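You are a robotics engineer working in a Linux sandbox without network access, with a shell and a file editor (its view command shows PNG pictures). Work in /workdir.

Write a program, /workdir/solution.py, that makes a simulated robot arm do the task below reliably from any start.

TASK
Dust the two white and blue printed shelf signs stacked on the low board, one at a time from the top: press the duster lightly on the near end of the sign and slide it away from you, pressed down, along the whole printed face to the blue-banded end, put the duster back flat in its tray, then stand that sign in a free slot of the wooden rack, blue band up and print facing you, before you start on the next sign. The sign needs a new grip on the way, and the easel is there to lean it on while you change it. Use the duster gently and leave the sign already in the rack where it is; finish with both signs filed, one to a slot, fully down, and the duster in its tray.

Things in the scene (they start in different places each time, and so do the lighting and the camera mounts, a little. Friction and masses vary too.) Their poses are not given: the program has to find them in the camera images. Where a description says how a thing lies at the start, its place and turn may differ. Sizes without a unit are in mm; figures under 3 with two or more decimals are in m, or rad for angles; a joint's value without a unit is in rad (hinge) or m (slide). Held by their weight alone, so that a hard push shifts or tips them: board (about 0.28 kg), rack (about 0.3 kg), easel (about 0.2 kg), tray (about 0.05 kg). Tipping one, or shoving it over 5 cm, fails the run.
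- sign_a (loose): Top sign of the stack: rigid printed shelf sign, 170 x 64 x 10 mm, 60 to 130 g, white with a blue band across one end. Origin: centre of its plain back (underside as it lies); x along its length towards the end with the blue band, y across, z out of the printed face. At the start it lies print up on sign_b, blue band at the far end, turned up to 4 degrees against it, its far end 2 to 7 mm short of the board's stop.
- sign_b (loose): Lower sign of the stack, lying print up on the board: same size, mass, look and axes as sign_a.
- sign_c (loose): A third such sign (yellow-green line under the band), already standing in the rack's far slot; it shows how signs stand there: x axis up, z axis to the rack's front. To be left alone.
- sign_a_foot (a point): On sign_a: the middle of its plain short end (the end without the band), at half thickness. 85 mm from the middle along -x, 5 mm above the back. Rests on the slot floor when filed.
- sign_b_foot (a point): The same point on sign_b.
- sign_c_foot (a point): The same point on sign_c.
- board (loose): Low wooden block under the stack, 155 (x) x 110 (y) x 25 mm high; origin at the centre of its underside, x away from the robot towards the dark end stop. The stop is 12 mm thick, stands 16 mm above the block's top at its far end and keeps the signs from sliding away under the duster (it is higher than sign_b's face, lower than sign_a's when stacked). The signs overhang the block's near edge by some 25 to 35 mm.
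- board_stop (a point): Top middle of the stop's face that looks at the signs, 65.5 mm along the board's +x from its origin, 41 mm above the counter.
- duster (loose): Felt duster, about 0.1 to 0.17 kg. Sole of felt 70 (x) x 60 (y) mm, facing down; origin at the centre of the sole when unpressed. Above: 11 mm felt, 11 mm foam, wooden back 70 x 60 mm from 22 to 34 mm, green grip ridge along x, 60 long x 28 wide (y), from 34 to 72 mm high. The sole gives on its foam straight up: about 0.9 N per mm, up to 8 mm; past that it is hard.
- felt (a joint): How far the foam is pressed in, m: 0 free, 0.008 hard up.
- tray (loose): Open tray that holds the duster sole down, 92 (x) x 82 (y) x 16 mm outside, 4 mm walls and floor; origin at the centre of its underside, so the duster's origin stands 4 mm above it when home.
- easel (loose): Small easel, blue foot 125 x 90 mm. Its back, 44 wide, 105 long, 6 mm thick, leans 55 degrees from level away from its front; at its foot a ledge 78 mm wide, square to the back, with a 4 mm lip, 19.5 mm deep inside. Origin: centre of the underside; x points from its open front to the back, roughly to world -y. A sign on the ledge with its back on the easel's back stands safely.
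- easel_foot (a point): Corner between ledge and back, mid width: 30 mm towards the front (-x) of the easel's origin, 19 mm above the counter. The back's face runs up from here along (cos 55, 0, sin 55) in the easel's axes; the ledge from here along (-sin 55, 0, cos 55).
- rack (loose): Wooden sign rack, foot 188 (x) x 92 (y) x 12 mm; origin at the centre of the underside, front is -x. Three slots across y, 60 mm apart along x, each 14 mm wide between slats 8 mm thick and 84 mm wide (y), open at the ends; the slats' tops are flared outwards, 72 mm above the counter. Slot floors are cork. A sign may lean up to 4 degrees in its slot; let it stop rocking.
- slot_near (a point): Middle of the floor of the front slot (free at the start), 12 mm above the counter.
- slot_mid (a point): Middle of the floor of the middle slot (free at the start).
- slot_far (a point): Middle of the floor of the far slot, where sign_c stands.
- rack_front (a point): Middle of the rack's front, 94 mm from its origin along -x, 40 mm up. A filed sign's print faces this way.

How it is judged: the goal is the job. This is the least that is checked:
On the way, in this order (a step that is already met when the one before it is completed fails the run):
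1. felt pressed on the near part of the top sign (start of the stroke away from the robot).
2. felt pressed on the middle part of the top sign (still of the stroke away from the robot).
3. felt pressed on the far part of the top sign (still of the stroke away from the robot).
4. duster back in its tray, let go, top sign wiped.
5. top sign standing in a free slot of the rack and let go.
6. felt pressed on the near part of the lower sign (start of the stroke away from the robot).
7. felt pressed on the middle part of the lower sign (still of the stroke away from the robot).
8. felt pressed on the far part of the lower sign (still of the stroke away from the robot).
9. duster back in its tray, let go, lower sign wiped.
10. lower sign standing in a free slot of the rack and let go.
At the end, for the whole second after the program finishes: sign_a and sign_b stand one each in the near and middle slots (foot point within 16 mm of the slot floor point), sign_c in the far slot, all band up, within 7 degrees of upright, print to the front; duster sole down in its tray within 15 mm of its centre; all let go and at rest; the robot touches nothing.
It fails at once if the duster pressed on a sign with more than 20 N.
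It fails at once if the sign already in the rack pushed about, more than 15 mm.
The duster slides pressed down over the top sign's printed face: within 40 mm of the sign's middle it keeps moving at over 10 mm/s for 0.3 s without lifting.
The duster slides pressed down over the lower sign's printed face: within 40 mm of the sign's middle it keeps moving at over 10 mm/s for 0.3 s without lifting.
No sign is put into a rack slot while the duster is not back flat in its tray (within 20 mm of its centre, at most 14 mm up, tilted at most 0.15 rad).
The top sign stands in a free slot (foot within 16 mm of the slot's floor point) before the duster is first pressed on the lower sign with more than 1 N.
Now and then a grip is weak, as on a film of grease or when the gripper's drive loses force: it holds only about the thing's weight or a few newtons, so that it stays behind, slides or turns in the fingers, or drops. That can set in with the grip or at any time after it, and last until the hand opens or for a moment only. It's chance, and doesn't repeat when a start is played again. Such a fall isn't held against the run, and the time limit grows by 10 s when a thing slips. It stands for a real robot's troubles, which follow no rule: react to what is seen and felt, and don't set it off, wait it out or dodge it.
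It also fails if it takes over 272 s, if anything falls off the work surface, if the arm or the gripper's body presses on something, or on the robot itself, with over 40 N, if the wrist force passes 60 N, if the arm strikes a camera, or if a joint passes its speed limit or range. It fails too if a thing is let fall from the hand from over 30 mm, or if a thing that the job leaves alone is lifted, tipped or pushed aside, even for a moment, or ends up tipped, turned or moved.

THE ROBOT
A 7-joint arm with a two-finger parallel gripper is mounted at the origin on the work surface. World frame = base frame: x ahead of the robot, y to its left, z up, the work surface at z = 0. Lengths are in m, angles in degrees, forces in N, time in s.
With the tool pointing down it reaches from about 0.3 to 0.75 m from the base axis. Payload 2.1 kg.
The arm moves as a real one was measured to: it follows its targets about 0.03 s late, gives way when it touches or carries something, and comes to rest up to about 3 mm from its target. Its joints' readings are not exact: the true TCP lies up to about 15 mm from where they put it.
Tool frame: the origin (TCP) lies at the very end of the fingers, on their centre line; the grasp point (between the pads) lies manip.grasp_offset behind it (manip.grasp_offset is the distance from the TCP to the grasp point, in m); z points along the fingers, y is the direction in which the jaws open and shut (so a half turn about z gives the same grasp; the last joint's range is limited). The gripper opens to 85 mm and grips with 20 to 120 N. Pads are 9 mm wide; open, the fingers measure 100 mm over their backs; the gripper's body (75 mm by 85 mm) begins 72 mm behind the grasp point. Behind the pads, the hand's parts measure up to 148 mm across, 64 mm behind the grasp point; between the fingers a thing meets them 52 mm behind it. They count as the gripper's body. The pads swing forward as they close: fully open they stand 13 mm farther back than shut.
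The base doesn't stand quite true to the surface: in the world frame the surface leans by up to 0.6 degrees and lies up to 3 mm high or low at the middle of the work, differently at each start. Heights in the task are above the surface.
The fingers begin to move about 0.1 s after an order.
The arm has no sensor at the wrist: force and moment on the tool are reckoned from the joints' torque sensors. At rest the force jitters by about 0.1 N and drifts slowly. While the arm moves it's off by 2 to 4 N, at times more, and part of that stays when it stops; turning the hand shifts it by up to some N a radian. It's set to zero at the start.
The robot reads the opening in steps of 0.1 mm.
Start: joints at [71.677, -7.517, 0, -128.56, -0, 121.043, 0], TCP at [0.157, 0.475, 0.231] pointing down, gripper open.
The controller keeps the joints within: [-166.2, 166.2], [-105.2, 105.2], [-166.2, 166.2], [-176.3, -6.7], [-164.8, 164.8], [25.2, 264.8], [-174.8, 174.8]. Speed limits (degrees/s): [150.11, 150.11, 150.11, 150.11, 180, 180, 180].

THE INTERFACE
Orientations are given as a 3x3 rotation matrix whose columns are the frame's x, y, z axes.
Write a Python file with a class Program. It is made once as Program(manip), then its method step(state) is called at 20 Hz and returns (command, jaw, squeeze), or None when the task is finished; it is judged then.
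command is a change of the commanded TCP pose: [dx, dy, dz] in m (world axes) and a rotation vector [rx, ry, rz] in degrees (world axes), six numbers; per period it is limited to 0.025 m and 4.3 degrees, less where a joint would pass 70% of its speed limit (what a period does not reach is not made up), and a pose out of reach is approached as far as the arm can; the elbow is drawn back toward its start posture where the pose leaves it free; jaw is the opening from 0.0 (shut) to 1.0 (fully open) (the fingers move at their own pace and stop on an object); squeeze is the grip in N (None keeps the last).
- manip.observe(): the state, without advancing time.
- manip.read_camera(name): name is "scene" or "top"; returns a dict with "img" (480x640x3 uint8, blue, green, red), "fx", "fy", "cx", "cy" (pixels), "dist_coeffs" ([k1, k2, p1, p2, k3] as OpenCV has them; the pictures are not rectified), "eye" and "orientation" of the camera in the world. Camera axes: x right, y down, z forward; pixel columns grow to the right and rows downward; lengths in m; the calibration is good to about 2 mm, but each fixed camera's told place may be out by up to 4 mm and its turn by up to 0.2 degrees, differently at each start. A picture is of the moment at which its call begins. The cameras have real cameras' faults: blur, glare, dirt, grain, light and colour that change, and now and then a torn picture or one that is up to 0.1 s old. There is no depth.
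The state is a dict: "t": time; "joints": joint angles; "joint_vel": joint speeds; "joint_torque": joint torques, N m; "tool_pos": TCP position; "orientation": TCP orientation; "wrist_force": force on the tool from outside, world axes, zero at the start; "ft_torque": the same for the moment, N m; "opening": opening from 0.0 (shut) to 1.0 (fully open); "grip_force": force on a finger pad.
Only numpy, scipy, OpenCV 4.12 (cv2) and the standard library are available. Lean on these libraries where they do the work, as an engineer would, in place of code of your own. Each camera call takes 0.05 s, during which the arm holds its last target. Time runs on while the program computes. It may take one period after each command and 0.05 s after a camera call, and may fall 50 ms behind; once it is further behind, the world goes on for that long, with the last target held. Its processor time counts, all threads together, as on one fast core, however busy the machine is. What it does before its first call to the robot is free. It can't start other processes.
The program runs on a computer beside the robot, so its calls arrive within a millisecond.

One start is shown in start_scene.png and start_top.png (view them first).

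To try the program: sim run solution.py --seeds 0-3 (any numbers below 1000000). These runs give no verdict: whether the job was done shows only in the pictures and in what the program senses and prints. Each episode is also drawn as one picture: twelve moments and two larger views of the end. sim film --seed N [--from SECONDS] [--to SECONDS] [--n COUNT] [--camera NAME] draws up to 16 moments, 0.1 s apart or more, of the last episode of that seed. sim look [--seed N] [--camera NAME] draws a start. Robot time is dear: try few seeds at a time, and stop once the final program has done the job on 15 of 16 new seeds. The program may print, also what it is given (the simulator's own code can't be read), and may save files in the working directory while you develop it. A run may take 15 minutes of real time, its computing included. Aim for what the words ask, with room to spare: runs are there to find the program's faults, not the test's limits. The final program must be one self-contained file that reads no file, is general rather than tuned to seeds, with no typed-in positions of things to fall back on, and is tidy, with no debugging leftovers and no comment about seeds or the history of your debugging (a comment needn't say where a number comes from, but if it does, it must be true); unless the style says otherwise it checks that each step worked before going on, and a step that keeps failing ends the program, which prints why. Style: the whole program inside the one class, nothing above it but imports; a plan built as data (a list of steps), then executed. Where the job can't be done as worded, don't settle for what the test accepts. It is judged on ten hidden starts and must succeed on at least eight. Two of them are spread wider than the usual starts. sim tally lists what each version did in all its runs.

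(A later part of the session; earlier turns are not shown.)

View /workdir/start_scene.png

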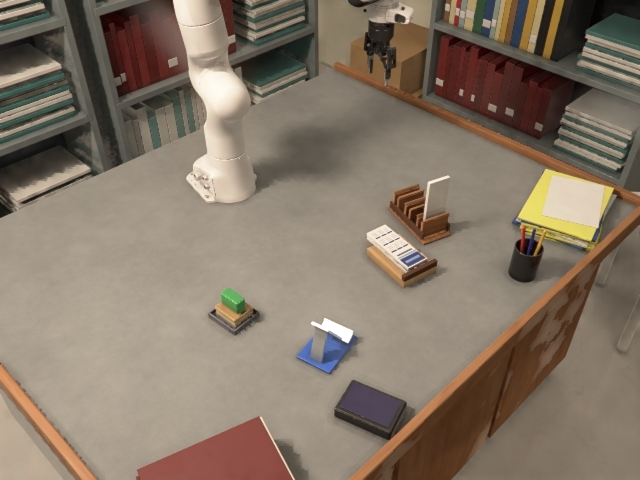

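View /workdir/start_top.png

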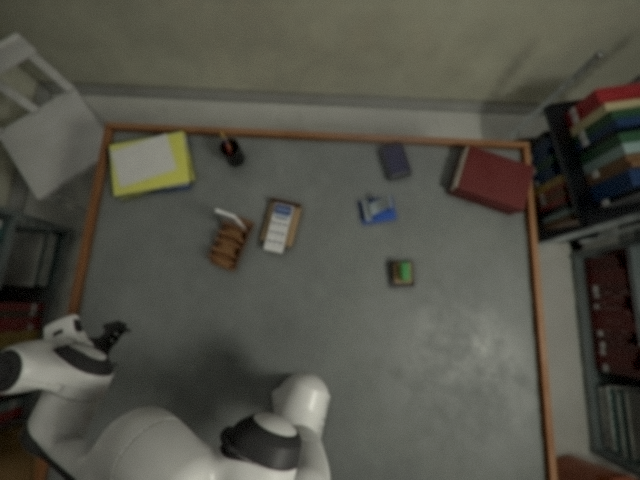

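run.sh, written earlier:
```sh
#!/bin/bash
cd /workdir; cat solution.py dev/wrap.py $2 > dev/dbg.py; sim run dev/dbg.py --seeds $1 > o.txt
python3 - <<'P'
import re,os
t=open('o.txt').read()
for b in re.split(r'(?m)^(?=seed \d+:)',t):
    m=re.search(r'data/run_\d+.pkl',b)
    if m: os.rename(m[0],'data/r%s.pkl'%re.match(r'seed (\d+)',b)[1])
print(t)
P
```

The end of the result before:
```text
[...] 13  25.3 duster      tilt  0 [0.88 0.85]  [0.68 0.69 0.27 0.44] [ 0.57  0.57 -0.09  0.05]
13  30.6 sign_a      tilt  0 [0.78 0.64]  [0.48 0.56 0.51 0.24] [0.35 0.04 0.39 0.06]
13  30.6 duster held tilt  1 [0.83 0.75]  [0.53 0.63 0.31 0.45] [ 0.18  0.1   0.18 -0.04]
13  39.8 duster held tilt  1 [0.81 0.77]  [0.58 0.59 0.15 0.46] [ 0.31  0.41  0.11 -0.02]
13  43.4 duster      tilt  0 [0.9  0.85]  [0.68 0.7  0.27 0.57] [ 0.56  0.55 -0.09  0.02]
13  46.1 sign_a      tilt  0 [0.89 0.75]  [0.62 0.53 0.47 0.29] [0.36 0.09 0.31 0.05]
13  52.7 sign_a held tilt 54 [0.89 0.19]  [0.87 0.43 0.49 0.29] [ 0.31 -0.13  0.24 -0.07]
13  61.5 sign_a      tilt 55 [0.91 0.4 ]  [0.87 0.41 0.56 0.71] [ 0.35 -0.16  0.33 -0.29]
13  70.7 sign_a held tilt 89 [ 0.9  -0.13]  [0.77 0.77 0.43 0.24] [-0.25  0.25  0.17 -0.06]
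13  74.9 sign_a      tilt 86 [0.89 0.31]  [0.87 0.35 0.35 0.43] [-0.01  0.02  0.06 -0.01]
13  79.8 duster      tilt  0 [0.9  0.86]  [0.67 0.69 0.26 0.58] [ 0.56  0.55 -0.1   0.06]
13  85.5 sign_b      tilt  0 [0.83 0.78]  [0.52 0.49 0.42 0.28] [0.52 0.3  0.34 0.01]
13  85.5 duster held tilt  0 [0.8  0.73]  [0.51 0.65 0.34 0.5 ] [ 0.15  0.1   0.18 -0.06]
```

```bash
cd /workdir; PYTHONPATH=dev python3 - <<'E'
from ed import *
edit('from types import','from collections import Counter\nfrom itertools import product\nfrom types import',
'PRESS = 0.0045  # foam travel while dusting: about 4 N','PRESS = 0.0038  # foam travel at which pressing stops\n    FOAM = 900  # N/m',
'''    TOOL_LENGTH = 0.29843
''','''    TOOL_LENGTH = 0.29843
    JOINT_SPEEDS = np.radians([150] * 4 + [180] * 3)
''',
'''        self.held_width = None
''','''        self.held_gap = None
        self.lost = set()  # things to be searched for
        self.found = set()  # things a search has placed and the hand has not touched since
        self.dusted = set()
        self.facing = np.eye(4)  # turns the sign at hand over if it was picked up print down
        self.tare = np.zeros(3)
''')
section('    def build_plan','    def survey','''    def build_plan(self):
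        """The list of steps. A step runs if it is needed; if it fails, its stage starts again."""
        def entry(stage, title, action, *args, needed=lambda: True):
            return SimpleNamespace(stage=stage, title=title, action=action, args=args, needed=needed)

        def steps_for(sign):
            dusting, filing = f"dusting {sign}", f"filing {sign}"
            return [
                entry(dusting, "set the duster down for a new grip", self.return_duster,
                      needed=lambda: self.held),
                entry(dusting, "find the duster", self.find, "duster", needed=lambda: "duster" in self.lost),
                entry(dusting, "find the sign", self.find, sign, needed=lambda: sign in self.lost),
                entry(dusting, "measure the sign", self.measure_lying, sign, needed=lambda: sign not in self.dusted),
                entry(dusting, "take the duster", self.take_duster,
                      needed=lambda: sign not in self.dusted or not self.is_in_tray()),
                entry(dusting, "wipe the sign", self.dust, sign, needed=lambda: sign not in self.dusted),
                entry(dusting, "put the duster back", self.return_duster, needed=lambda: self.held),
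                entry(filing, "find the sign", self.find, sign, needed=lambda: sign in self.lost),
                entry(filing, "pick the sign up", self.take_flat, sign,
                      needed=lambda: not (self.held or self.is_on_easel(sign) or self.is_filed(sign))),
                entry(filing, "lean the sign on the easel", self.lean, sign, needed=lambda: self.held),
                entry(filing, "take the sign by its top", self.take_top, sign, needed=lambda: not self.is_filed(sign)),
                entry(filing, "stand the sign in the rack", self.file, sign, needed=lambda: self.held)]

        return [entry("survey", "find the things", self.survey),
                *[entry(f"calibration at the {name}", "touch down", self.calibrate_at, name)
                  for name in ("rack", "board", "easel", "tray")],
                *steps_for("sign_a"),
                *steps_for("sign_b"),
                entry("finish", "check the result", self.check_result)]

    def execute(self, plan):
        self.aim = self.sent = self.home = self.tool()
        failures = Counter()
        index = 0
        must_back_off = False
        while index < len(plan):
            step = plan[index]
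            try:
                if must_back_off:
                    yield from self.back_off()
                    must_back_off = False
                if step.needed():
                    print(f"{self.state['t']:5.1f} s  {step.stage}: {step.title}")
                    yield from step.action(*step.args)
                index += 1
            except RuntimeError as fault:
                failures[index] += 1
                if failures[index] == self.TRIES:
                    print(f"Giving up: '{step.title}' failed {self.TRIES} times, lastly because {fault}.")
                    return
                print(f"{self.state['t']:5.1f} s  Trouble: {fault}.")
                index = [other.stage for other in plan].index(step.stage)
                must_back_off = True
        print("Both signs are dusted and filed.")

    # ---------------------------------------------------------------- steps

''')
section('    def take_duster','    # ---------------------------------------------------------------- places','''    def measure_lying(self, sign):
        self.require(self.things[sign][2, 2] > 0.99, "the sign does not lie flat with its print up")
        self.track((yield from self.look()), sign)

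    def take_duster(self):
        grip = self.best_grip("duster", [self.pose((0, 0, 0.038), yaw, roll=180) for yaw in (0, 180)])
        self.jaw = 0.06 / self.STROKE
        yield from self.travel(self.things["duster"] @ grip @ self.pose((0, 0, -0.06)))
        self.track((yield from self.look()), "duster")
        yield from self.move(self.things["duster"] @ grip, speed=0.08)
        yield from self.grasp("duster", 0.028)
        yield from self.move(self.raised(self.aim, 0.05), speed=0.1)

    def dust(self, sign):
        """One pressed stroke from the plain end to the banded end."""
        def sole_at(x, height):
            return self.holding_at(self.things[sign] @ self.pose((x, 0, 0.01 + height)))

        clears_stop = self.things[sign][2, 3] > 0.033
        start, end = -0.053, 0.054 if clears_stop else 0.05
        yield from self.travel(sole_at(start, 0.045))
        self.require(self.check_load((yield from self.look())) < 0.007, "the duster has shifted in the fingers")
        yield from self.move(sole_at(start, 0.014), speed=0.08)
        yield from self.press(sole_at(start, 0))
        yield from self.slide(self.pose(self.things[sign][:3, 0] * (end - start)) @ self.aim, 0.04)
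        yield from self.wait(0.2)
        pressed = self.force()[2]
        yield from self.slide(self.raised(self.aim, 0.014), 0.02)
        self.require(pressed - self.force()[2] > 2, "the duster did not stay pressed down")
        yield from self.move(self.raised(self.aim, 0.035), speed=0.1)
        self.require(self.check_load((yield from self.look())) < 0.007, "the duster slid during the stroke")
        self.dusted.add(sign)

    def return_duster(self):
        def sole_at(height):
            seat = self.things["tray"] @ self.pose((0, 0, 0.004 + height))
            return self.holding_at(seat @ self.pose(yaw=0 if self.in_hand[0, 0] > 0 else 180))

        yield from self.travel(sole_at(0.055))
        view = yield from self.look()
        self.check_load(view)
        self.fit([view], {"tray": (2, 2, 0, 0, 0, 1)})
        yield from self.move(sole_at(0.025), speed=0.08)
        yield from self.feel(sole_at(-0.002), 0.025)
        self.require(self.things["duster"][2, 3] < 0.025, "the duster met something above its tray")
        yield from self.release(0.06)
        self.things["duster"] = sole_at(-0.0013) @ self.in_hand
        self.track((yield from self.look()), "duster")
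        self.expect("duster", self.is_in_tray(), "is not in its tray")

    def take_flat(self, sign):
        """Grip the lying sign across its width, the fingertips clear of what it lies on."""
        upness = self.things[sign][2, 2]
        self.facing = self.turned_over(upness < 0)
        tips = (0.0026 if abs(upness) > 0.995 else 0.0) - self.finger_lag(0.064)
        grip = self.best_grip(sign, [self.facing @ self.pose((x, 0, tips), yaw, roll=180)
                                     for x in (0, 0.015, -0.015, 0.03, -0.03) for yaw in (0, 180)])
        self.jaw = 1.0
        yield from self.travel(self.things[sign] @ grip @ self.pose((0, 0, -0.05)))
        self.track((yield from self.look()), sign)
        yield from self.move(self.things[sign] @ grip @ self.pose((0, 0, -0.01)), speed=0.1)
        yield from self.slide(self.things[sign] @ grip, 0.02)
        yield from self.grasp(sign, 0.064)
        yield from self.move(self.raised(self.aim, 0.035), speed=0.08)

    def lean(self, sign):
        """Slide the sign down just in front of the easel's back until it stands on the ledge."""
        def sign_at(up, out):
            return self.holding_at(self.on_easel() @ self.pose((up, 0, out)) @ self.facing)

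        yield from self.travel(sign_at(0.04, 0.03))
        self.check_load((yield from self.look()))
        yield from self.move(sign_at(0.03, 0.0045), speed=0.06)
        yield from self.settle()
        yield from self.feel(sign_at(-0.002, 0.003), 0.02)
        self.require(self.distance(self.tool(), sign_at(0, 0.003)) < 0.02, "the sign caught above the ledge")
        yield from self.release(min(self.held_gap + 0.03, self.STROKE))
        self.things[sign] = self.on_easel() @ self.facing

    def take_top(self, sign):
        """Pinch the banded end, the hand swung towards the robot as far as the reach demands."""
        twist = self.pose(yaw=90 * self.facing[2, 2])
        grips = [self.facing @ self.pose((0.065, 0, 0.005), -swing) @ self.pose((-0.012, 0, 0), pitch=-90) @ twist
                 for swing in range(0, 71, 10)]
        back = self.pose((0, 0, -0.055))
        grip = next((g for g in grips if self.joints_for(self.things[sign] @ g @ back)[3] < -60), grips[-1])
        self.jaw = 0.04 / self.STROKE
        yield from self.travel(self.things[sign] @ grip @ back)
        view = yield from self.look()
        seat = np.linalg.inv(self.things["easel"]) @ self.things[sign]
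        self.fit([view], {"easel": self.FLAT})
        self.things[sign] = self.things["easel"] @ seat
        self.fit([view], {sign: (1, 2, 2, 0, 1.5, 0)})
        self.confirm(view, sign)
        yield from self.move(self.things[sign] @ grip, speed=0.07)
        yield from self.grasp(sign, 0.01)
        clear = (self.things[sign] @ self.facing)[:3, :3] @ (0.035, 0, 0.005)
        yield from self.move(self.pose(clear) @ self.aim, speed=0.07)

    def file(self, sign):
        """Lower the sign into a free slot; if it catches on a slat, look again and try a little to the side."""
        def foot_at(height, aside=0.0):
            return self.holding_at(self.raised(self.in_slot(self.things["rack"], slot + aside), height))

        slot = self.free_slots(sign)[0]
        yield from self.travel(foot_at(0.095))
        for aside in (0, -0.003, 0.003):
            view = yield from self.look()
            self.fit([view], {"rack": (1, 1, 0, 0, 0, 0.5)})
            self.require(self.check_load(view) < 0.015, "the sign has shifted in the fingers")
            yield from self.move(foot_at(0.07, aside), speed=0.08)
            yield from self.settle()
            if not (yield from self.feel(foot_at(0.012, aside), 0.025, force=7)):
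                yield from self.feel(foot_at(-0.008, aside), 0.02)
            if self.tool()[2, 3] - foot_at(0)[2, 3] < 0.025:
                break
            yield from self.move(foot_at(0.085, aside), speed=0.08)
        else:
            raise RuntimeError("the sign does not go into its slot")
        yield from self.release(0.032)
        self.things[sign] = self.in_slot(self.things["rack"], slot)
        view = yield from self.look()
        self.choose([view], sign, self.slot_guesses(slot))
        self.confirm(view, sign)
        self.expect(sign, self.is_filed(sign), "does not stand in its slot")

    def check_result(self):
        yield from self.travel(self.home)
        yield from self.wait(0.5)
        views = [self.picture("scene"), self.picture("top")]
        for name in ("sign_a", "sign_b", "sign_c", "duster"):
            self.require(self.agreement(views, self.bodies(), name) > 0.5, f"the {name} is not seen in its place")

    # ---------------------------------------------------------------- recovery

    def back_off(self):
        """After a failed check: ease the empty fingers open and get clear."""
        if not self.held:
            self.jaw = min(self.state["opening"] + 0.2, 1.0)
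        away = (0, 0, 1) if self.held else -self.aim[:3, 2]
        for aim in self.steady(self.pose(np.multiply(away, 0.04)) @ self.aim, 0.06):
            yield from self.send(aim)
        yield from self.wait(0.2)

    def find(self, name):
        """Take the arm out of the pictures and search for a thing round where it was last known."""
        last = self.things.pop(name)
        try:
            yield from self.move(self.raised(self.aim, max(self.home[2, 3] - self.aim[2, 3], 0)))
            yield from self.travel(self.home)
            yield from self.wait(0.3)
        finally:
            self.things[name] = last
        views = [self.picture("scene", 5), self.picture("top", 5)]
        self.relocate(views, name)
        self.lost.remove(name)
        self.found.add(name)

    def relocate(self, views, name):
        """Try the thing in every way it may have come to rest, and keep the one that the views bear out."""
        last = self.things.pop(name)
        for other in ("easel", "tray"):
            self.choose(views, other, self.nearby(views, other))
        self.things[name] = last
        is_sign = name != "duster"
        levels = (0, 0.025, 0.035) if is_sign else (-0.0013, 0.0027, 0.0237, 0.0337, 0.0437)
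        others = [pose for other, pose in self.things.items() if other != name and other[:4] == name[:4]]
        matches = [self.search(views, self.models[name],
                               [self.pose((*last[:2, 3], level), yaw) @ self.turned_over(over)], radius)
                   for radius, level, yaw, over in product((0.05, 0.2), (0, 0.035), range(0, 360, 15), {False, is_sign})]
        spots = []
        for _, pose in sorted(matches, key=lambda match: -match[0]):
            if sum(self.distance(pose, spot) < 0.04 for spot in spots) < 4 and len(spots) < 12:
                spots.append(pose)
        guesses = []
        for spot in spots:
            sight = spot[:3, 3] - views[0].eye
            underside = spot[2, 3] - 0.01 * (spot[2, 2] < 0)
            guesses += [(self.pose(sight * (level - underside) / sight[2]) @ spot, self.FLAT, 0)
                        for level in levels if abs(level - underside) < 0.015]
            guesses.append((spot, (10, 10, 10, 15, 15, 10), 0.02))
        if is_sign:
            guesses.append((self.on_easel() @ self.facing, (3, 6, 4, 1, 3, 2), 0))
            guesses += [guess for slot in self.free_slots(name) for guess in self.slot_guesses(slot)]
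        score = self.choose(views, name, guesses, schedule=(2, 2, 1.5, 1.5, 1, 1, 0, 0, 0),
                            allowed=lambda pose: all(self.distance(pose, other) > 0.007 for other in others))
        if score < 0.55:
            self.things[name] = last
            raise RuntimeError(f"the {name} is nowhere to be seen")
        pose = self.things[name]
        if pose[2, 2] < -0.8 and pose[:2, 0] @ (pose[:2, 3] - last[:2, 3] + 0.085 * last[:2, 0]) < 0:
            self.things[name] = pose @ self.pose(yaw=180)  # the band is hidden: a sign topples away from its foot

''')
edit('''    @staticmethod
    def pose(''','''    def expect(self, name, condition, fault):
        """A check whose failure means that the thing has to be searched for."""
        if not condition:
            self.lost.add(name)
            raise RuntimeError(f"the {name} {fault}")

    @staticmethod
    def pose(''','''    def raised(''','''    @staticmethod
    def distance(first, second):
        return np.linalg.norm(first[:3, 3] - second[:3, 3])

    def turned_over(self, over):
        return self.pose((0, 0, 0.01), roll=180) if over else np.eye(4)

    def raised(''','''    def holding_at(''','''    def is_in_tray(self):
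        duster = self.things["duster"]
        return self.distance(duster, self.things["tray"]) < 0.011 and duster[2, 3] < 0.007 and duster[2, 2] > 0.995

    def is_on_easel(self, sign):
        seat = self.on_easel() @ self.facing
        return self.distance(self.things[sign], seat) < 0.025 and self.things[sign][:3, 0] @ seat[:3, 0] > 0.97

    def is_filed(self, sign, slots=SLOTS):
        foot = self.things[sign] @ self.pose((-0.085, 0, 0.005))
        return foot[2, 0] > 0.99 and any(
            self.distance(foot, self.things["rack"] @ self.pose((slot, 0, 0.012))) < 0.014 for slot in slots)

    def free_slots(self, sign):
        other = "sign_b" if sign == "sign_a" else "sign_a"
        return [slot for slot in self.SLOTS if not self.is_filed(other, [slot])]

    def best_grip(self, name, grips):
        """The first of the grips from above that the wrist can turn to and that leaves the open fingers room."""
        def objections(grip):
            tool = self.things[name] @ grip
            fingers = self.corners(self.hand_model(self.STROKE), tool)
            blocked = (self.skyline(fingers, 0, name) > fingers[..., 2]).any()
            return 2 * (abs(self.joints_for(tool)[6]) > 120) + blocked

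        self.expect(name, (self.things[name] @ grips[0])[2, 2] < -0.64, "lies too steeply to be gripped")
        return min(grips, key=objections)

    def holding_at(''',
'''            axes = frames[:7, :3, 2]
            jacobian = np.hstack([np.cross(axes, frames[7, :3, 3] - frames[:7, :3, 3]), axes]).T
''','''            jacobian = self.jacobian(frames)
''','''    def joints_for(''','''    @staticmethod
    def jacobian(frames):
        axes = frames[:7, :3, 2]
        return np.hstack([np.cross(axes, frames[7, :3, 3] - frames[:7, :3, 3]), axes]).T

    def joints_for(''',
'''"""Wrist force without single spikes."""
        return np.median(self.forces, 0)''','''"""Wrist force since the last look, without single spikes."""
        return np.median(self.forces, 0) - self.tare''',
'''            self.things[self.held] = self.tool() @ self.in_hand
            self.require(self.gap() > 0.5 * self.held_width, f"the {self.held} slipped out of the fingers")
''','''            name = self.held
            self.things[name] = self.tool() @ self.in_hand
            if self.gap() < 0.8 * self.held_gap - 0.004:
                self.held = None
            self.expect(name, self.held, "slipped out of the fingers")
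''',
'''            mix = first + share * (last - first)
''','''            mix = first + share * (last - first)
            mix[:2] *= max(1, closest / np.hypot(*mix[:2]))
''','''        first, last = split(start), split(goal)
''','''        first, last = split(start), split(goal)
        closest = min(0.4, np.hypot(*first[:2]) - 0.01, np.hypot(*last[:2]) - 0.01)  # to the robot's base
''','''            return np.r_[pose[:3, 3], tilt, np.degrees(np.arctan2(level[1, 0], level[0, 0]))]
''','''            heading, bearing = np.degrees([np.arctan2(level[1, 0], level[0, 0]), np.arctan2(pose[1, 3], pose[0, 3])])
            return np.r_[pose[:3, 3], tilt, bearing + (heading - bearing + 180) % 360 - 180]
''',
'''        boxes = self.corners(self.hand_model(self.gap()) + self.hand_model(self.jaw * self.STROKE), np.eye(4))
''','''        boxes = self.corners(self.hand_model(self.gap()) + self.hand_model(self.jaw * self.STROKE), np.eye(4))
        hand_points = 8 * len(boxes)
''','''        needs = (self''','''        swept[:, hand_points:, 2] -= 0.022  # the load may slide down in the fingers
        needs = (self''',
'self.require(self.load() < 13, "met too much resistance")','self.require(self.load() < 13, "the hand met too much resistance")',
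'"felt no surface"','"no surface was felt"')
section('    def move(','    def skyline','''    def move(self, goal, speed=0.3, lifts=(0, 0)):
        """Move that starts and stops softly, raised on the way by the lifts; gives up if it runs into something."""
        def aim_at(phase):
            share = phase ** 3 * (10 - 15 * phase + 6 * phase ** 2)
            return self.raised(at(share), np.interp(share, np.linspace(0, 1, len(lifts)), lifts))

        at, length, turn = self.between(self.raised(self.aim, -lifts[0]), goal)
        length = np.hypot(length, np.abs(np.diff(lifts)).sum())
        seconds = max(1.875 * length / speed, 1.875 * turn / 70, np.sqrt(length / 0.11), 0.3)
        phase = 0.0
        while phase < 0.999:
            advance = min(self.PERIOD / seconds, 1 - phase)
            jacobian = self.jacobian(self.frames(np.radians(self.state["joints"])))
            rates = np.linalg.pinv(jacobian) @ self.difference(aim_at(phase + advance), self.aim) / self.PERIOD
            phase += advance / np.clip(np.abs(rates / self.JOINT_SPEEDS).max() / 0.5, 1, 4)
            yield from self.send(aim_at(phase))
            self.require(self.load() < (18 if speed > 0.15 else 11), "the hand ran into something")

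''')
section('    def feel(','    # ---------------------------------------------------------------- models','''    def feel(self, goal, speed, force=3):
        """Steady move that stops at a contact and eases off; tells whether there was one."""
        heading = (goal[:3, 3] - self.aim[:3, 3]) / self.distance(goal, self.aim)
        pushes, lags = [], []
        for aim in self.steady(goal, speed):
            yield from self.send(aim)
            pushes.append(-self.force() @ heading)
            lags.append(self.difference(aim, self.tool())[:3] @ heading)
            stalled = len(lags) > 7 and lags[-1] - np.median(lags[-10:-2]) > 0.0005
            if pushes[-1] - pushes[0] > force + 5 or stalled and pushes[-1] - np.median(pushes[-12:-2]) > force:
                yield from self.send(self.pose(-heading * (lags[-1] - 0.001)) @ aim)
                return True
        return False

    def press(self, touching):
        """Lower the duster until its foam has given by PRESS, going by the height as far as the force agrees."""
        free = [self.force()[2]]
        for aim in self.steady(self.raised(touching, -0.011), 0.012):
            yield from self.send(aim)
            depth = touching[2, 3] - self.tool()[2, 3]
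            felt = (self.force()[2] - np.median(free[-12:])) / self.FOAM
            if depth < -0.002:
                free.append(self.force()[2])
            if np.clip(depth, felt - 0.002, felt + 0.0015) > self.PRESS:
                return
            self.require(self.load() < 10, "the duster met too much resistance")
        raise RuntimeError("the duster found nothing to press on")

    def fingers(self, gap):
        """Order a gap and wait until the fingers have stopped, or press on something as they shut."""
        self.jaw = gap / self.STROKE
        gaps = []
        for _ in range(60):
            yield from self.send(self.aim)
            gaps.append(self.gap())
            if len(gaps) > 6 and np.ptp(gaps[-4:]) < 0.0003 or gap == 0 and self.load() > 14:
                break

    def grasp(self, name, width):
        """Shut the fingers on a thing, which centres and squares it between the pads."""
        yield from self.settle()
        yield from self.fingers(0)
        self.found.discard(name)
        self.expect(name, -0.006 < self.gap() - width < 0.003, "is not between the fingers")
        middle = self.pose((0, 0, 0.005))
        in_hand = np.linalg.inv(self.tool()) @ self.things[name] @ middle
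        in_hand[1, 3] = 0
        across = in_hand[:3, :3] @ np.round(in_hand[1, :3])
        in_hand[:3, :3] = Rotation.align_vectors([0, 1, 0], across)[0].as_matrix() @ in_hand[:3, :3]
        self.held, self.held_gap, self.in_hand = name, self.gap(), in_hand @ np.linalg.inv(middle)

    def release(self, gap):
        yield from self.wait(0.15)
        self.held = None
        yield from self.fingers(gap)
        yield from self.move(self.aim @ self.pose((0, 0, -0.06)), speed=0.16)

''')
section('    def agreement(','    def compare','''    def agreement(self, views, bodies, name, soften=0):
        """How well a body's edges show in the views where it is supposed to be; 1 is perfect."""
        def edges(image):
            slopes = np.dstack(np.gradient(self.blurred(image, 0.7), axis=(0, 1)))[near]
            slopes /= np.sqrt(np.linalg.norm(slopes, axis=1, keepdims=True) + 0.02)
            return slopes.ravel() / (np.linalg.norm(slopes) + 0.05)

        scores = []
        for view in views:
            drawn, image, painting, _ = self.paint(view, bodies, [name], soften)
            near = cv2.dilate(drawn.cover @ (drawn.owners == name), np.ones((3, 3))) > 0.3
            near &= cv2.dilate(drawn.cover @ (drawn.owners == "hand"), np.ones((5, 5))) < 0.2
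            # The usual colours count too, but for a sign seen from the side, which may be lighter or darker.
            usual = 0.4 if view.name == "top" or not name.startswith("sign") else 0
            scores.append(edges(image) @ ((1 - usual) * edges(painting) + usual * edges(drawn.cover @ drawn.paints)))
        return np.mean(scores)

''')
edit('''        if self.held:
            self.in_hand = np.linalg.inv(self.tool()) @ self.things[self.held]
        return shift
''','''        return shift

    def choose(self, views, name, guesses, schedule=(1.5, 1, 1, 0, 0, 0), allowed=lambda pose: True):
        """Refine each (pose, slack, handicap) guess and keep the one the views agree with best; gives its score."""
        bodies = self.bodies()
        best = -1
        for pose, slack, handicap in guesses:
            bodies[name] = (self.models[name], pose)
            self.refine(views, bodies, {name: slack}, schedule)
            score = self.agreement(views, bodies, name) - handicap
            if score > best and allowed(bodies[name][1]):
                best, self.things[name] = score, bodies[name][1]
        return best

    def nearby(self, views, name):
        """Guesses for a lying thing: where it was, and where it may have been pushed to."""
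        pose = self.things[name]
        turns = [pose @ self.pose(yaw=turn) for turn in range(-15, 16, 5)]
        return [(pose, self.FLAT, 0), (self.search(views, self.models[name], turns, 0.03)[1], self.FLAT, 0.03)]

    def slot_guesses(self, slot):
        upright = self.in_slot(self.things["rack"], slot)
        return [(upright @ self.pose((-0.06, 0, 0), pitch=lean) @ self.pose((0.06, 0, 0)), (2, 4, 2, 0, 2, 1), 0)
                for lean in (-3, 0, 3)]

    def confirm(self, view, name):
        seen = name in self.found or self.agreement([view], self.bodies(), name) > 0.55
        self.expect(name, seen, "is not where it should be")

    def track(self, view, name):
        """Update the pose of a lying thing and make sure that it is there."""
        self.choose([view], name, self.nearby([view], name))
        self.confirm(view, name)

    def check_load(self, view):
        """Measure how the held thing sits in the fingers; gives how far any corner of it has shifted."""
        def rough_score(pose):
            return self.agreement([view], {**bodies, name: (model, pose)}, name, soften=1.5)

        name, bodies, tool = self.held, self.bodies(), self.tool()
        model, before = bodies[name]
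        across = np.abs(self.in_hand[1, :3])
        pinched = across[2] > 0.5
        firm = (2, 0.5, 0.7, 0, 1.5, 0) if name == "duster" else (2, 3, 2, 0, 2.5, 0.7) if pinched else (4, 0.5, 1, 0, 3, 0)
        loose = np.r_[6 - 5 * across, 0.7 + 7 * across]
        slides = (product((0, -0.012, 0.012, -0.024), [0], (0.003, -0.008, -0.017, -0.026)) if name == "duster" else
                  product((0, -0.01, -0.02, -0.03) if pinched else np.arange(-0.072, 0.02, 0.012), [0], [0]))
        pads = tool @ self.pose((0, 0, -0.01))
        slips = [pads @ self.pose(pitch=turn) @ np.linalg.inv(pads) @ before @ self.pose(slide)
                 for slide, turn in product(slides, (0, -15, 15) if name == "duster" else (0, -10, 10, -22, 22, -35, 35))]
        likely = sorted(slips, key=rough_score)[-3:]
        self.choose([view], name, [(before, firm, 0)] + [(pose, loose, 0.04) for pose in [before] + likely])
        self.in_hand = np.linalg.inv(tool) @ self.things[name]
        return np.linalg.norm(self.corners(model, self.things[name]) - self.corners(model, before), axis=2).max()
''','+ [[2.0, 2.0]])','+ [[0.4 if self.top_shift.any() else 2.0] * 2])',
'self.top_shift = self.top_shift + np.mean(shifts, 0)','self.top_shift = np.mean(shifts, 0)',
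'''        yield from self.settle()
        self.require(self.sight_hand(0.035), "the hand is not in sight")
''','''        yield from self.look(doubt=0.035)
''')
section('    def sight_hand',None,'''    def look(self, doubt=0.0):
        """Come to rest, take a view and add the hand's place in it to the calibration; gives the view."""
        def pixel(pose):
            return self.project(view, (pose @ (0, 0, -0.085, 1))[:3])

        yield from self.settle()
        yield from self.wait(0.15)
        self.tare = self.tare + self.force()
        view = self.picture("scene")
        bodies = self.bodies()
        if doubt:
            model, tool = bodies["hand"]
            match, tool = self.search([view], model, [tool], doubt)
            self.require(match > 0.35, "the hand is not in sight")
            bodies["hand"] = (model, tool)
        self.refine([view], bodies, {"hand": (4, 4, 4, 0, 0, 0)}, (1, 1, 0, 0, 0))
        self.add_sighting(pixel, pixel(bodies["hand"][1]), 0.25)
        return view
''')
t=open('dev/wrap.py').read()
t=t.replace("    def grasp(","""    def choose(s, views, n, *a, **k):
        b0=s.bodies(); t=_tm.process_time(); r=super().choose(views,n,*a,**k)
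        d=s.difference(np.linalg.inv(b0[n][1])@s.things[n],np.eye(4)); s.say(' choose',n,d[:3]*1000,np.degrees(d[3:]),'score %.2f'%r,'%.2fs'%(_tm.process_time()-t))
        V=[]
        for v in views:
            v=_cp.copy(v); v.image=np.clip(v.image*60+100.5,0,255).astype(np.uint8); V.append(v)
        s.fits.append((s.state['t'],V,b0,{**b0,n:(b0[n][0],s.things[n])},{n:0},s.held))
        return r
    def press(s,T):
        yield from super().press(T); s.say('press depth %.1f'%((T[2,3]-s.tool()[2,3])*1000),s.force()); s.T=T
    def slide(s,g,v):
        F=[]
        for c in super().slide(g,v): F.append(np.r_[s.force(),s.tool()[2,3]]); yield c
        F=np.array(F)
        if v==.04: s.say('stroke Fz',F[:,2].min().round(1),F[:,2].mean().round(1),F[:,2].max().round(1),'depth',(s.T[2,3]-F[[5,-1],3])*1000,'endF',F[-1,:3])
    def feel(s,g,v,force=3):
        r=yield from super().feel(g,v,force); s.say('feel',r,'left %.1f'%(s.distance(g,s.tool())*1000)); return r
    def grasp(""").replace('s.fits[-50:]','s.fits[4:][-48:]')
open('dev/wrap.py','w').write(t)
E
time dev/run.sh 0,8,13,5 ; for s in 0 8 13 5; do echo == $s; python3 dev/show.py $s 23 999| cut -c1-110 | grep -v "tray\|sight\|grasp"; done
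```

```text
seed 0: ran (153.3 s, 9.6 s of it while the program computed)
  peaks (forces smoothed over 0.04 s; joint_speed as a share of its limit): {'wrist_N': 9.17, 'joint_speed': 0.52}
  printed:
      0.0 s  survey: find the things
      0.1 s  calibration at the rack: touch down
      9.1 s  calibration at the board: touch down
     13.7 s  calibration at the easel: touch down
     19.2 s  calibration at the tray: touch down
     24.4 s  dusting sign_a: measure the sign
     24.8 s  dusting sign_a: take the duster
     31.7 s  dusting sign_a: wipe the sign
     42.9 s  dusting sign_a: put the duster back
     51.3 s  filing sign_a: pick the sign up
     57.9 s  filing sign_a: lean the sign on the easel
     66.5 s  filing sign_a: take the sign by its top
     74.9 s  filing sign_a: stand the sign in the rack
     86.3 s  dusting sign_b: measure the sign
     87.0 s  dusting sign_b: take the duster
     94.4 s  dusting sign_b: wipe the sign
    105.8 s  dusting sign_b: put the duster back
    114.1 s  filing sign_b: pick the sign up
    120.2 s  filing sign_b: lean the sign on the easel
    129.3 s  filing sign_b: take the sign by its top
    137.7 s  filing sign_b: stand the sign in the rack
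    148.9 s  finish: check the result
    Both signs are dusted and filed.
    data/run_1799219485401322866.pkl
seed 8: ran (103.48 s, 11.78 s of it while the program computed)
  peaks (forces smoothed over 0.04 s; joint_speed as a share of its limit): {'wrist_N': 7.82, 'joint_speed': 0.7}
  printed:
      0.0 s  survey: find the things
      0.1 s  calibration at the rack: touch down
      9.0 s  calibration at the board: touch down
     14.3 s  calibration at the easel: touch down
     19.2 s  calibration at the tray: touch down
     23.8 s  dusting sign_a: measure the sign
     24.4 s  dusting sign_a: take the duster
     30.3 s  dusting sign_a: wipe the sign
     41.7 s  dusting sign_a: put the duster back
     49.7 s  filing sign_a: pick the sign up
     55.2 s  filing sign_a: lean the sign on the easel
     64.3 s  filing sign_a: take the sign by its top
     72.8 s  Trouble: the sign_a slipped out of the fingers.
     73.7 s  filing sign_a: find the sign
     79.2 s  filing sign_a: pick the sign up
     94.2 s  Trouble: the arm did not reach its place.
     95.1 s  filing sign_a: pick the sign up
     96.8 s  Trouble: the arm did not reach its place.
     97.7 s  filing sign_a: pick the sign up
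     99.5 s  Trouble: the arm did not reach its place.
    100.4 s  filing sign_a: pick the sign up
    Giving up: 'pick the sign up' failed 4 times, lastly because the arm did not reach its place.
    data/run_1799219451264996601.pkl
seed 13: ran (156.04 s, 8.89 s of it while the program computed)
  peaks (forces smoothed over 0.04 s; joint_speed as a share of its limit): {'wrist_N': 8.01, 'joint_speed': 0.66}
  printed:
      0.0 s  survey: find the things
      0.1 s  calibration at the rack: touch down
      9.6 s  calibration at the board: touch down
     14.1 s  calibration at the easel: touch down
     18.2 s  calibration at the tray: touch down
     23.6 s  dusting sign_a: measure the sign
     24.5 s  dusting sign_a: take the duster
     30.8 s  dusting sign_a: wipe the sign
     42.4 s  dusting sign_a: put the duster back
     51.1 s  filing sign_a: pick the sign up
     57.1 s  filing sign_a: lean the sign on the easel
     65.9 s  filing sign_a: take the sign by its top
     75.0 s  filing sign_a: stand the sign in the rack
     86.7 s  dusting sign_b: measure the sign
     87.5 s  dusting sign_b: take the duster
     96.1 s  dusting sign_b: wipe the sign
    106.9 s  dusting sign_b: put the duster back
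    115.3 s  filing sign_b: pick the sign up
    121.8 s  filing sign_b: lean the sign on the easel
    130.4 s  filing sign_b: take the sign by its top
    139.5 s  filing sign_b: stand the sign in the rack
    151.2 s  finish: check the result
    Both signs are dusted and filed.
    data/run_1799219487281761214.pkl
seed 5: ran (162.52 s, 9.38 s of it while the program computed)
  peaks (forces smoothed over 0.04 s; joint_speed as a share of its limit): {'wrist_N': 8.7, 'joint_speed': 0.52}
  printed:
      0.0 s  survey: find the things
      0.1 s  calibration at the rack: touch down
      9.3 s  calibration at the board: touch down
     14.0 s  calibration at the easel: touch down
     18.7 s  calibration at the tray: touch down
     23.0 s  dusting sign_a: measure the sign
     23.4 s  dusting sign_a: take the duster
     29.3 s  dusting sign_a: wipe the sign
     41.2 s  dusting sign_a: put the duster back
     50.9 s  filing sign_a: pick the sign up
     58.3 s  filing sign_a: lean the sign on the easel
     68.5 s  filing sign_a: take the sign by its top
     76.7 s  filing sign_a: stand the sign in the rack
     88.8 s  dusting sign_b: measure the sign
     89.5 s  dusting sign_b: take the duster
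     98.5 s  dusting sign_b: wipe the sign
    110.2 s  dusting sign_b: put the duster back
    120.3 s  filing sign_b: pick the sign up
    127.6 s  filing sign_b: lean the sign on the easel
    138.1 s  filing sign_b: take the sign by its top
    146.3 s  filing sign_b: stand the sign in the rack
    158.4 s  finish: check the result
    Both signs are dusted and filed.
    data/run_1799219489325502162.pkl
seed 0 drawn, picture: /workdir/pics/film_29_0.png
seed 5 drawn, picture: /workdir/pics/film_29_5.png
seed 8 drawn, picture: /workdir/pics/film_29_8.png
seed 13 drawn, picture: /workdir/pics/film_29_13.png
4 run

== 0
23.9 calibrate_at feel True left 17.7
24.8 measure_lying  choose sign_a [-1.2  1.2  0. ] [ 0.   0.  -0.4] score 0.86 0.12s
27.8 take_duster  choose duster [ 0.  -0.6  0. ] [0. 0. 0.] score 0.75 0.09s
34.8 dust  choose duster [-1.6  0.3  0.5] [ 0.  -1.4  0. ] score 0.85 0.26s
38.2 dust press depth 4.0 [-1.4 -1.5  4.8]
40.9 dust stroke Fz 4.0 4.9 5.7 depth [4.5 4.6] endF [-2.6  1.7  4.7]
42.9 dust  choose duster [ 0.3  0.  -0.1] [0.  0.2 0. ] score 0.82 0.29s
46.5 return_duster  choose duster [-0.2 -0.3 -0.5] [ 0.   0.4 -0. ] score 0.77 0.23s
49.1 return_duster feel False left 1.5
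51.3 return_duster  choose duster [ 0.7 -0.8  0. ] [-0.  -0.  -0.3] score 0.76 0.10s
54.2 take_flat  choose sign_a [-0.1  0.5  0. ] [ 0.  0. -0.] score 0.82 0.16s
61.5 lean  choose sign_a [ 0.3 -0.  -0.3] [-0.  0. -0.] score 0.85 0.16s
65.2 lean feel False left 1.1
71.2 take_top  fit easel [-1.4 -0.6  0. ] [0.  0.  0.6] 0.05s
71.2 take_top  fit sign_a [ 0.  -0.2  1.2] [ 0.  -0.3  0. ] 0.04s
79.5 file  fit rack [-0.6  1.   0. ] [0. 0. 0.] 0.07s
79.5 file  choose sign_a [-0.2 -1.3  1.1] [-0.   0.4 -0.2] score 0.87 0.19s
83.5 file feel False left 1.9
84.3 file feel True left 10.4
86.3 file  choose sign_a [-1.2  2.1  1.3] [-0.  -0.5  0.2] score 0.84 0.13s
87.0 measure_lying  choose sign_b [-4.3  3.   0. ] [0.  0.  4.2] score 0.89 0.10s
90.6 take_duster  choose duster [ 0.2 -0.5  0. ] [ 0.  -0.   0.1] score 0.76 0.12s
97.3 dust  choose duster [-0.1 -0.2 -0.3] [ 0.  -0.6 -0. ] score 0.80 0.26s
100.7 dust press depth 4.1 [-1.9  0.6  6.4]
103.3 dust stroke Fz 5.4 6.2 7.1 depth [4.6 4.8] endF [-2.7  0.   6. ]
105.8 dust  choose duster [ 0.1 -0.  -0.2] [-0.  -0.5 -0. ] score 0.80 0.32s
109.4 return_duster  choose duster [-0.6 -0.1 -0.4] [-0.   0.6  0. ] score 0.78 0.22s
112.0 return_duster feel False left 1.5
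114.1 return_duster  choose duster [ 0.6 -1.   0. ] [-0.  0. -0.] score 0.75 0.10s
117.0 take_flat  choose sign_b [ 0.1 -0.1  0. ] [0.  0.  0.3] score 0.88 0.12s
124.2 lean  choose sign_b [ 2.5 -0.1 -0.4] [0.  0.1 0. ] score 0.85 0.16s
127.9 lean feel False left 1.2
134.0 take_top  fit easel [-0.6 -0.4  0. ] [0.  0.  0.6] 0.06s
134.0 take_top  fit sign_b [-0.   0.3  1. ] [ 0.  -0.2  0. ] 0.05s
142.2 file  fit rack [-0.2  0.1  0. ] [0. 0. 0.] 0.08s
142.2 file  choose sign_b [-0.6 -1.7  0.9] [-0.   0.3 -0.1] score 0.81 0.22s
146.0 file feel False left 2.0
146.8 file feel True left 10.7
148.9 file  choose sign_b [-1.   3.6  1.2] [-0.  -0.   0.1] score 0.84 0.15s
== 8
23.2 calibrate_at feel True left 18.2
24.4 measure_lying  choose sign_a [ 0.4 -0.7  0. ] [ 0.   0.  -0.3] score 0.87 0.12s
26.9 take_duster  choose duster [ 0.  -0.3  0. ] [0.  0.  0.3] score 0.74 0.09s
33.4 dust  choose duster [-1.3  0.1  0.2] [-0.   0.4  0. ] score 0.77 0.19s
36.5 dust press depth 3.9 [-0.2  1.7  4.5]
39.2 dust stroke Fz 4.4 5.2 6.7 depth [4.3 4.5] endF [-0.9  2.1  6. ]
41.7 dust  choose duster [-0.5  0.1  0.2] [0.  0.7 0. ] score 0.74 0.28s
45.0 return_duster  choose duster [ 0.2 -0.2 -0.3] [-0.  -0.4 -0. ] score 0.75 0.22s
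47.5 return_duster feel False left 1.5
49.7 return_duster  choose duster [ 1.3 -0.1  0. ] [0.  0.  0.1] score 0.74 0.08s
51.9 take_flat  choose sign_a [-0.  1.  0.] [ 0.  0. -0.] score 0.89 0.13s
59.2 lean  choose sign_a [-0.1  0.   0.3] [-0.  -0.2  0. ] score 0.86 0.18s
63.0 lean feel False left 1.3
69.5 take_top  fit easel [-0.  0.  0.] [ 0.   0.  -0.1] 0.05s
69.5 take_top  fit sign_a [-0.2  1.7 -0.6] [ 0.  -0.5 -0. ] 0.03s
79.2 find  choose easel [ 1.3 -0.   0. ] [ 0.   0.  -0.1] score 0.66 0.12s
79.2 find  choose sign_a [-117.9  218.1  -19.2] [-98.5 -90.3  52.2] score 0.81 3.95s
== 13
23.0 calibrate_at feel True left 18.9
24.5 measure_lying  choose sign_a [0.4 0.1 0. ] [ 0.   0.  -0.2] score 0.89 0.10s
27.1 take_duster  choose duster [-0.3 -0.   0. ] [ 0.   0.  -0.3] score 0.85 0.08s
33.9 dust  choose duster [-1.3  0.   0. ] [-0.  -0.4  0. ] score 0.83 0.21s
37.2 dust press depth 4.2 [-1.6 -0.1  2.9]
39.9 dust stroke Fz 2.6 3.8 4.6 depth [4.6 4.9] endF [-3.3 -0.1  3.7]
42.4 dust  choose duster [-1.1 -0.1 -0.2] [-0.   0.8 -0. ] score 0.82 0.25s
46.4 return_duster  choose duster [ 0.6  0.1 -0.1] [-0.  -0.1  0. ] score 0.77 0.19s
48.9 return_duster feel False left 2.3
51.1 return_duster  choose duster [0.8 0.4 0. ] [ 0.   0.  -0.1] score 0.86 0.09s
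53.9 take_flat  choose sign_a [-0.1 -0.   0. ] [0.  0.  0.2] score 0.88 0.14s
60.8 lean  choose sign_a [ 2.8 -0.   1. ] [-0.   0.6 -0. ] score 0.89 0.13s
64.5 lean feel False left 2.9
71.3 take_top  fit easel [-1.3 -0.   0. ] [ 0.   0.  -0.7] 0.04s
71.3 take_top  fit sign_a [-0.   2.2  0.8] [-0.  0.  0.] 0.03s
79.8 file  fit rack [-0.   0.3  0. ] [ 0.  0. -0.] 0.06s
79.8 file  choose sign_a [-0.6  0.5 -0.5] [ 0.   0.1 -0.3] score 0.90 0.20s
83.6 file feel False left 2.7
84.5 file feel True left 9.2
86.7 file  choose sign_a [-0.4  2.3  1.3] [-0.  -0.8  0.1] score 0.81 0.14s
87.5 measure_lying  choose sign_b [-2.4  0.4  0. ] [0.  0.  0.1] score 0.93 0.09s
92.6 take_duster  choose duster [ 0.3 -0.   0. ] [0.  0.  0.1] score 0.86 0.07s
98.8 dust  choose duster [-1.3 -0.1 -0.1] [ 0.  -0.2  0. ] score 0.80 0.18s
101.9 dust press depth 4.0 [-3.1 -0.1  3. ]
104.5 dust stroke Fz 2.4 3.7 4.7 depth [4.4 4.7] endF [-0.5 -0.2  3.4]
106.9 dust  choose duster [-0.5 -0.1 -0.3] [-0.   0.5 -0. ] score 0.81 0.22s
110.7 return_duster  choose duster [ 0.2  0.2 -0.1] [-0.  -0.3  0. ] score 0.78 0.18s
113.2 return_duster feel False left 2.1
115.3 return_duster  choose duster [1.4 0.7 0. ] [-0.   0.  -0.2] score 0.86 0.08s
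118.1 take_flat  choose sign_b [0.1 0.4 0. ] [ 0.   0.  -0.2] score 0.92 0.10s
125.5 lean  choose sign_b [ 2.3 -0.2  0.4] [0.  0.3 0. ] score 0.91 0.12s
129.1 lean feel False left 2.3
135.8 take_top  fit easel [-0.6 -0.   0. ] [ 0.   0.  -0.3] 0.04s
135.8 take_top  fit sign_b [-0.   1.8  0.6] [ 0.   0.3 -0. ] 0.03s
144.3 file  fit rack [-0.1  0.2  0. ] [ 0.   0.  -0.1] 0.06s
144.3 file  choose sign_b [-1.2 -0.3 -0.9] [-0.   0.2 -0.1] score 0.91 0.20s
148.3 file feel False left 2.1
149.1 file feel True left 9.2
151.2 file  choose sign_b [-0.2 -0.2  0. ] [-0.  -0.3  0. ] score 0.81 0.12s
== 5
23.4 measure_lying  choose sign_a [0.3 0.2 0. ] [ 0.   0.  -0.1] score 0.87 0.11s
25.9 take_duster  choose duster [-0.4 -0.1  0. ] [ 0.   0.  -0.1] score 0.82 0.07s
33.2 dust  choose duster [0.1 0.2 0.2] [-0. -0.  0.] score 0.80 0.17s
36.3 dust press depth 4.0 [-0.3  1.8  4.3]
39.0 dust stroke Fz 3.8 4.7 5.5 depth [4.4 4.6] endF [-1.2  0.1  4.4]
41.2 dust  choose duster [-0.2  0.2  0.3] [-0.   0.2 -0. ] score 0.80 0.24s
46.1 return_duster  choose duster [-0.1 -0.  -0.1] [-0. -0.  0.] score 0.72 0.21s
48.7 return_duster feel False left 2.0
50.9 return_duster  choose duster [0.3 0.8 0. ] [-0.  -0.  -0.2] score 0.82 0.09s
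54.9 take_flat  choose sign_a [ 0.  -0.3  0. ] [0.  0.  0.5] score 0.86 0.13s
63.4 lean  choose sign_a [-0.2 -0.   0.1] [ 0.   0.8 -0. ] score 0.86 0.23s
67.2 lean feel False left 1.8
73.2 take_top  fit easel [-0.1 -0.1  0. ] [ 0.   0.  -0.4] 0.04s
73.2 take_top  fit sign_a [-0.5  1.2  1.2] [-0.   0.2 -0. ] 0.04s
82.1 file  fit rack [-0.1  0.3  0. ] [ 0.  0. -0.] 0.06s
82.1 file  choose sign_a [ 0.  -0.4  0.7] [0.  0.2 0. ] score 0.89 0.18s
85.9 file feel False left 2.1
86.6 file feel True left 10.1
88.8 file  choose sign_a [-1.3  1.2  0.3] [ 0.   0.1 -0.3] score 0.87 0.12s
89.5 measure_lying  choose sign_b [-0.9  1.8  0. ] [0.  0.  4.2] score 0.88 0.09s
95.0 take_duster  choose duster [-0.  0.  0.] [ 0.  -0.   0.2] score 0.82 0.08s
102.3 dust  choose duster [0.3 0.1 0.1] [ 0.  -0.1 -0. ] score 0.80 0.18s
105.5 dust press depth 3.8 [-1.1  1.9  4.5]
108.0 dust stroke Fz 4.0 5.2 6.5 depth [4.3 4.4] endF [-1.5  2.2  4. ]
110.2 dust  choose duster [-0.4  0.1  0.1] [-0.   0.8  0. ] score 0.79 0.22s
115.3 return_duster  choose duster [-0.3  0.1 -0. ] [ 0.  -0.5 -0. ] score 0.74 0.26s
118.0 return_duster feel False left 1.9
120.3 return_duster  choose duster [-0.   1.1  0. ] [-0.   0.  -0.4] score 0.80 0.09s
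124.3 take_flat  choose sign_b [-0.  -0.3  0. ] [0.  0.  0.2] score 0.90 0.09s
132.9 lean  choose sign_b [ 0.4 -0.   0. ] [ 0.   0.6 -0. ] score 0.87 0.23s
136.7 lean feel False left 1.7
142.7 take_top  fit easel [0.3 0.  0. ] [ 0.   0.  -0.3] 0.06s
142.7 take_top  fit sign_b [-0.5  1.3  1.5] [0.  0.3 0. ] 0.05s
151.6 file  fit rack [-0. -0.  0.] [ 0.   0.  -0.1] 0.07s
151.6 file  choose sign_b [-0.5 -0.4  0.5] [-0.   0.2 -0.4] score 0.92 0.20s
155.6 file feel False left 2.0
156.4 file feel True left 10.3
158.4 file  choose sign_b [-0.5  0.2 -0.4] [ 0.   0.5 -0.4] score 0.89 0.10s

real	2m9.890s
user	0m0.044s
sys	0m0.007s
```

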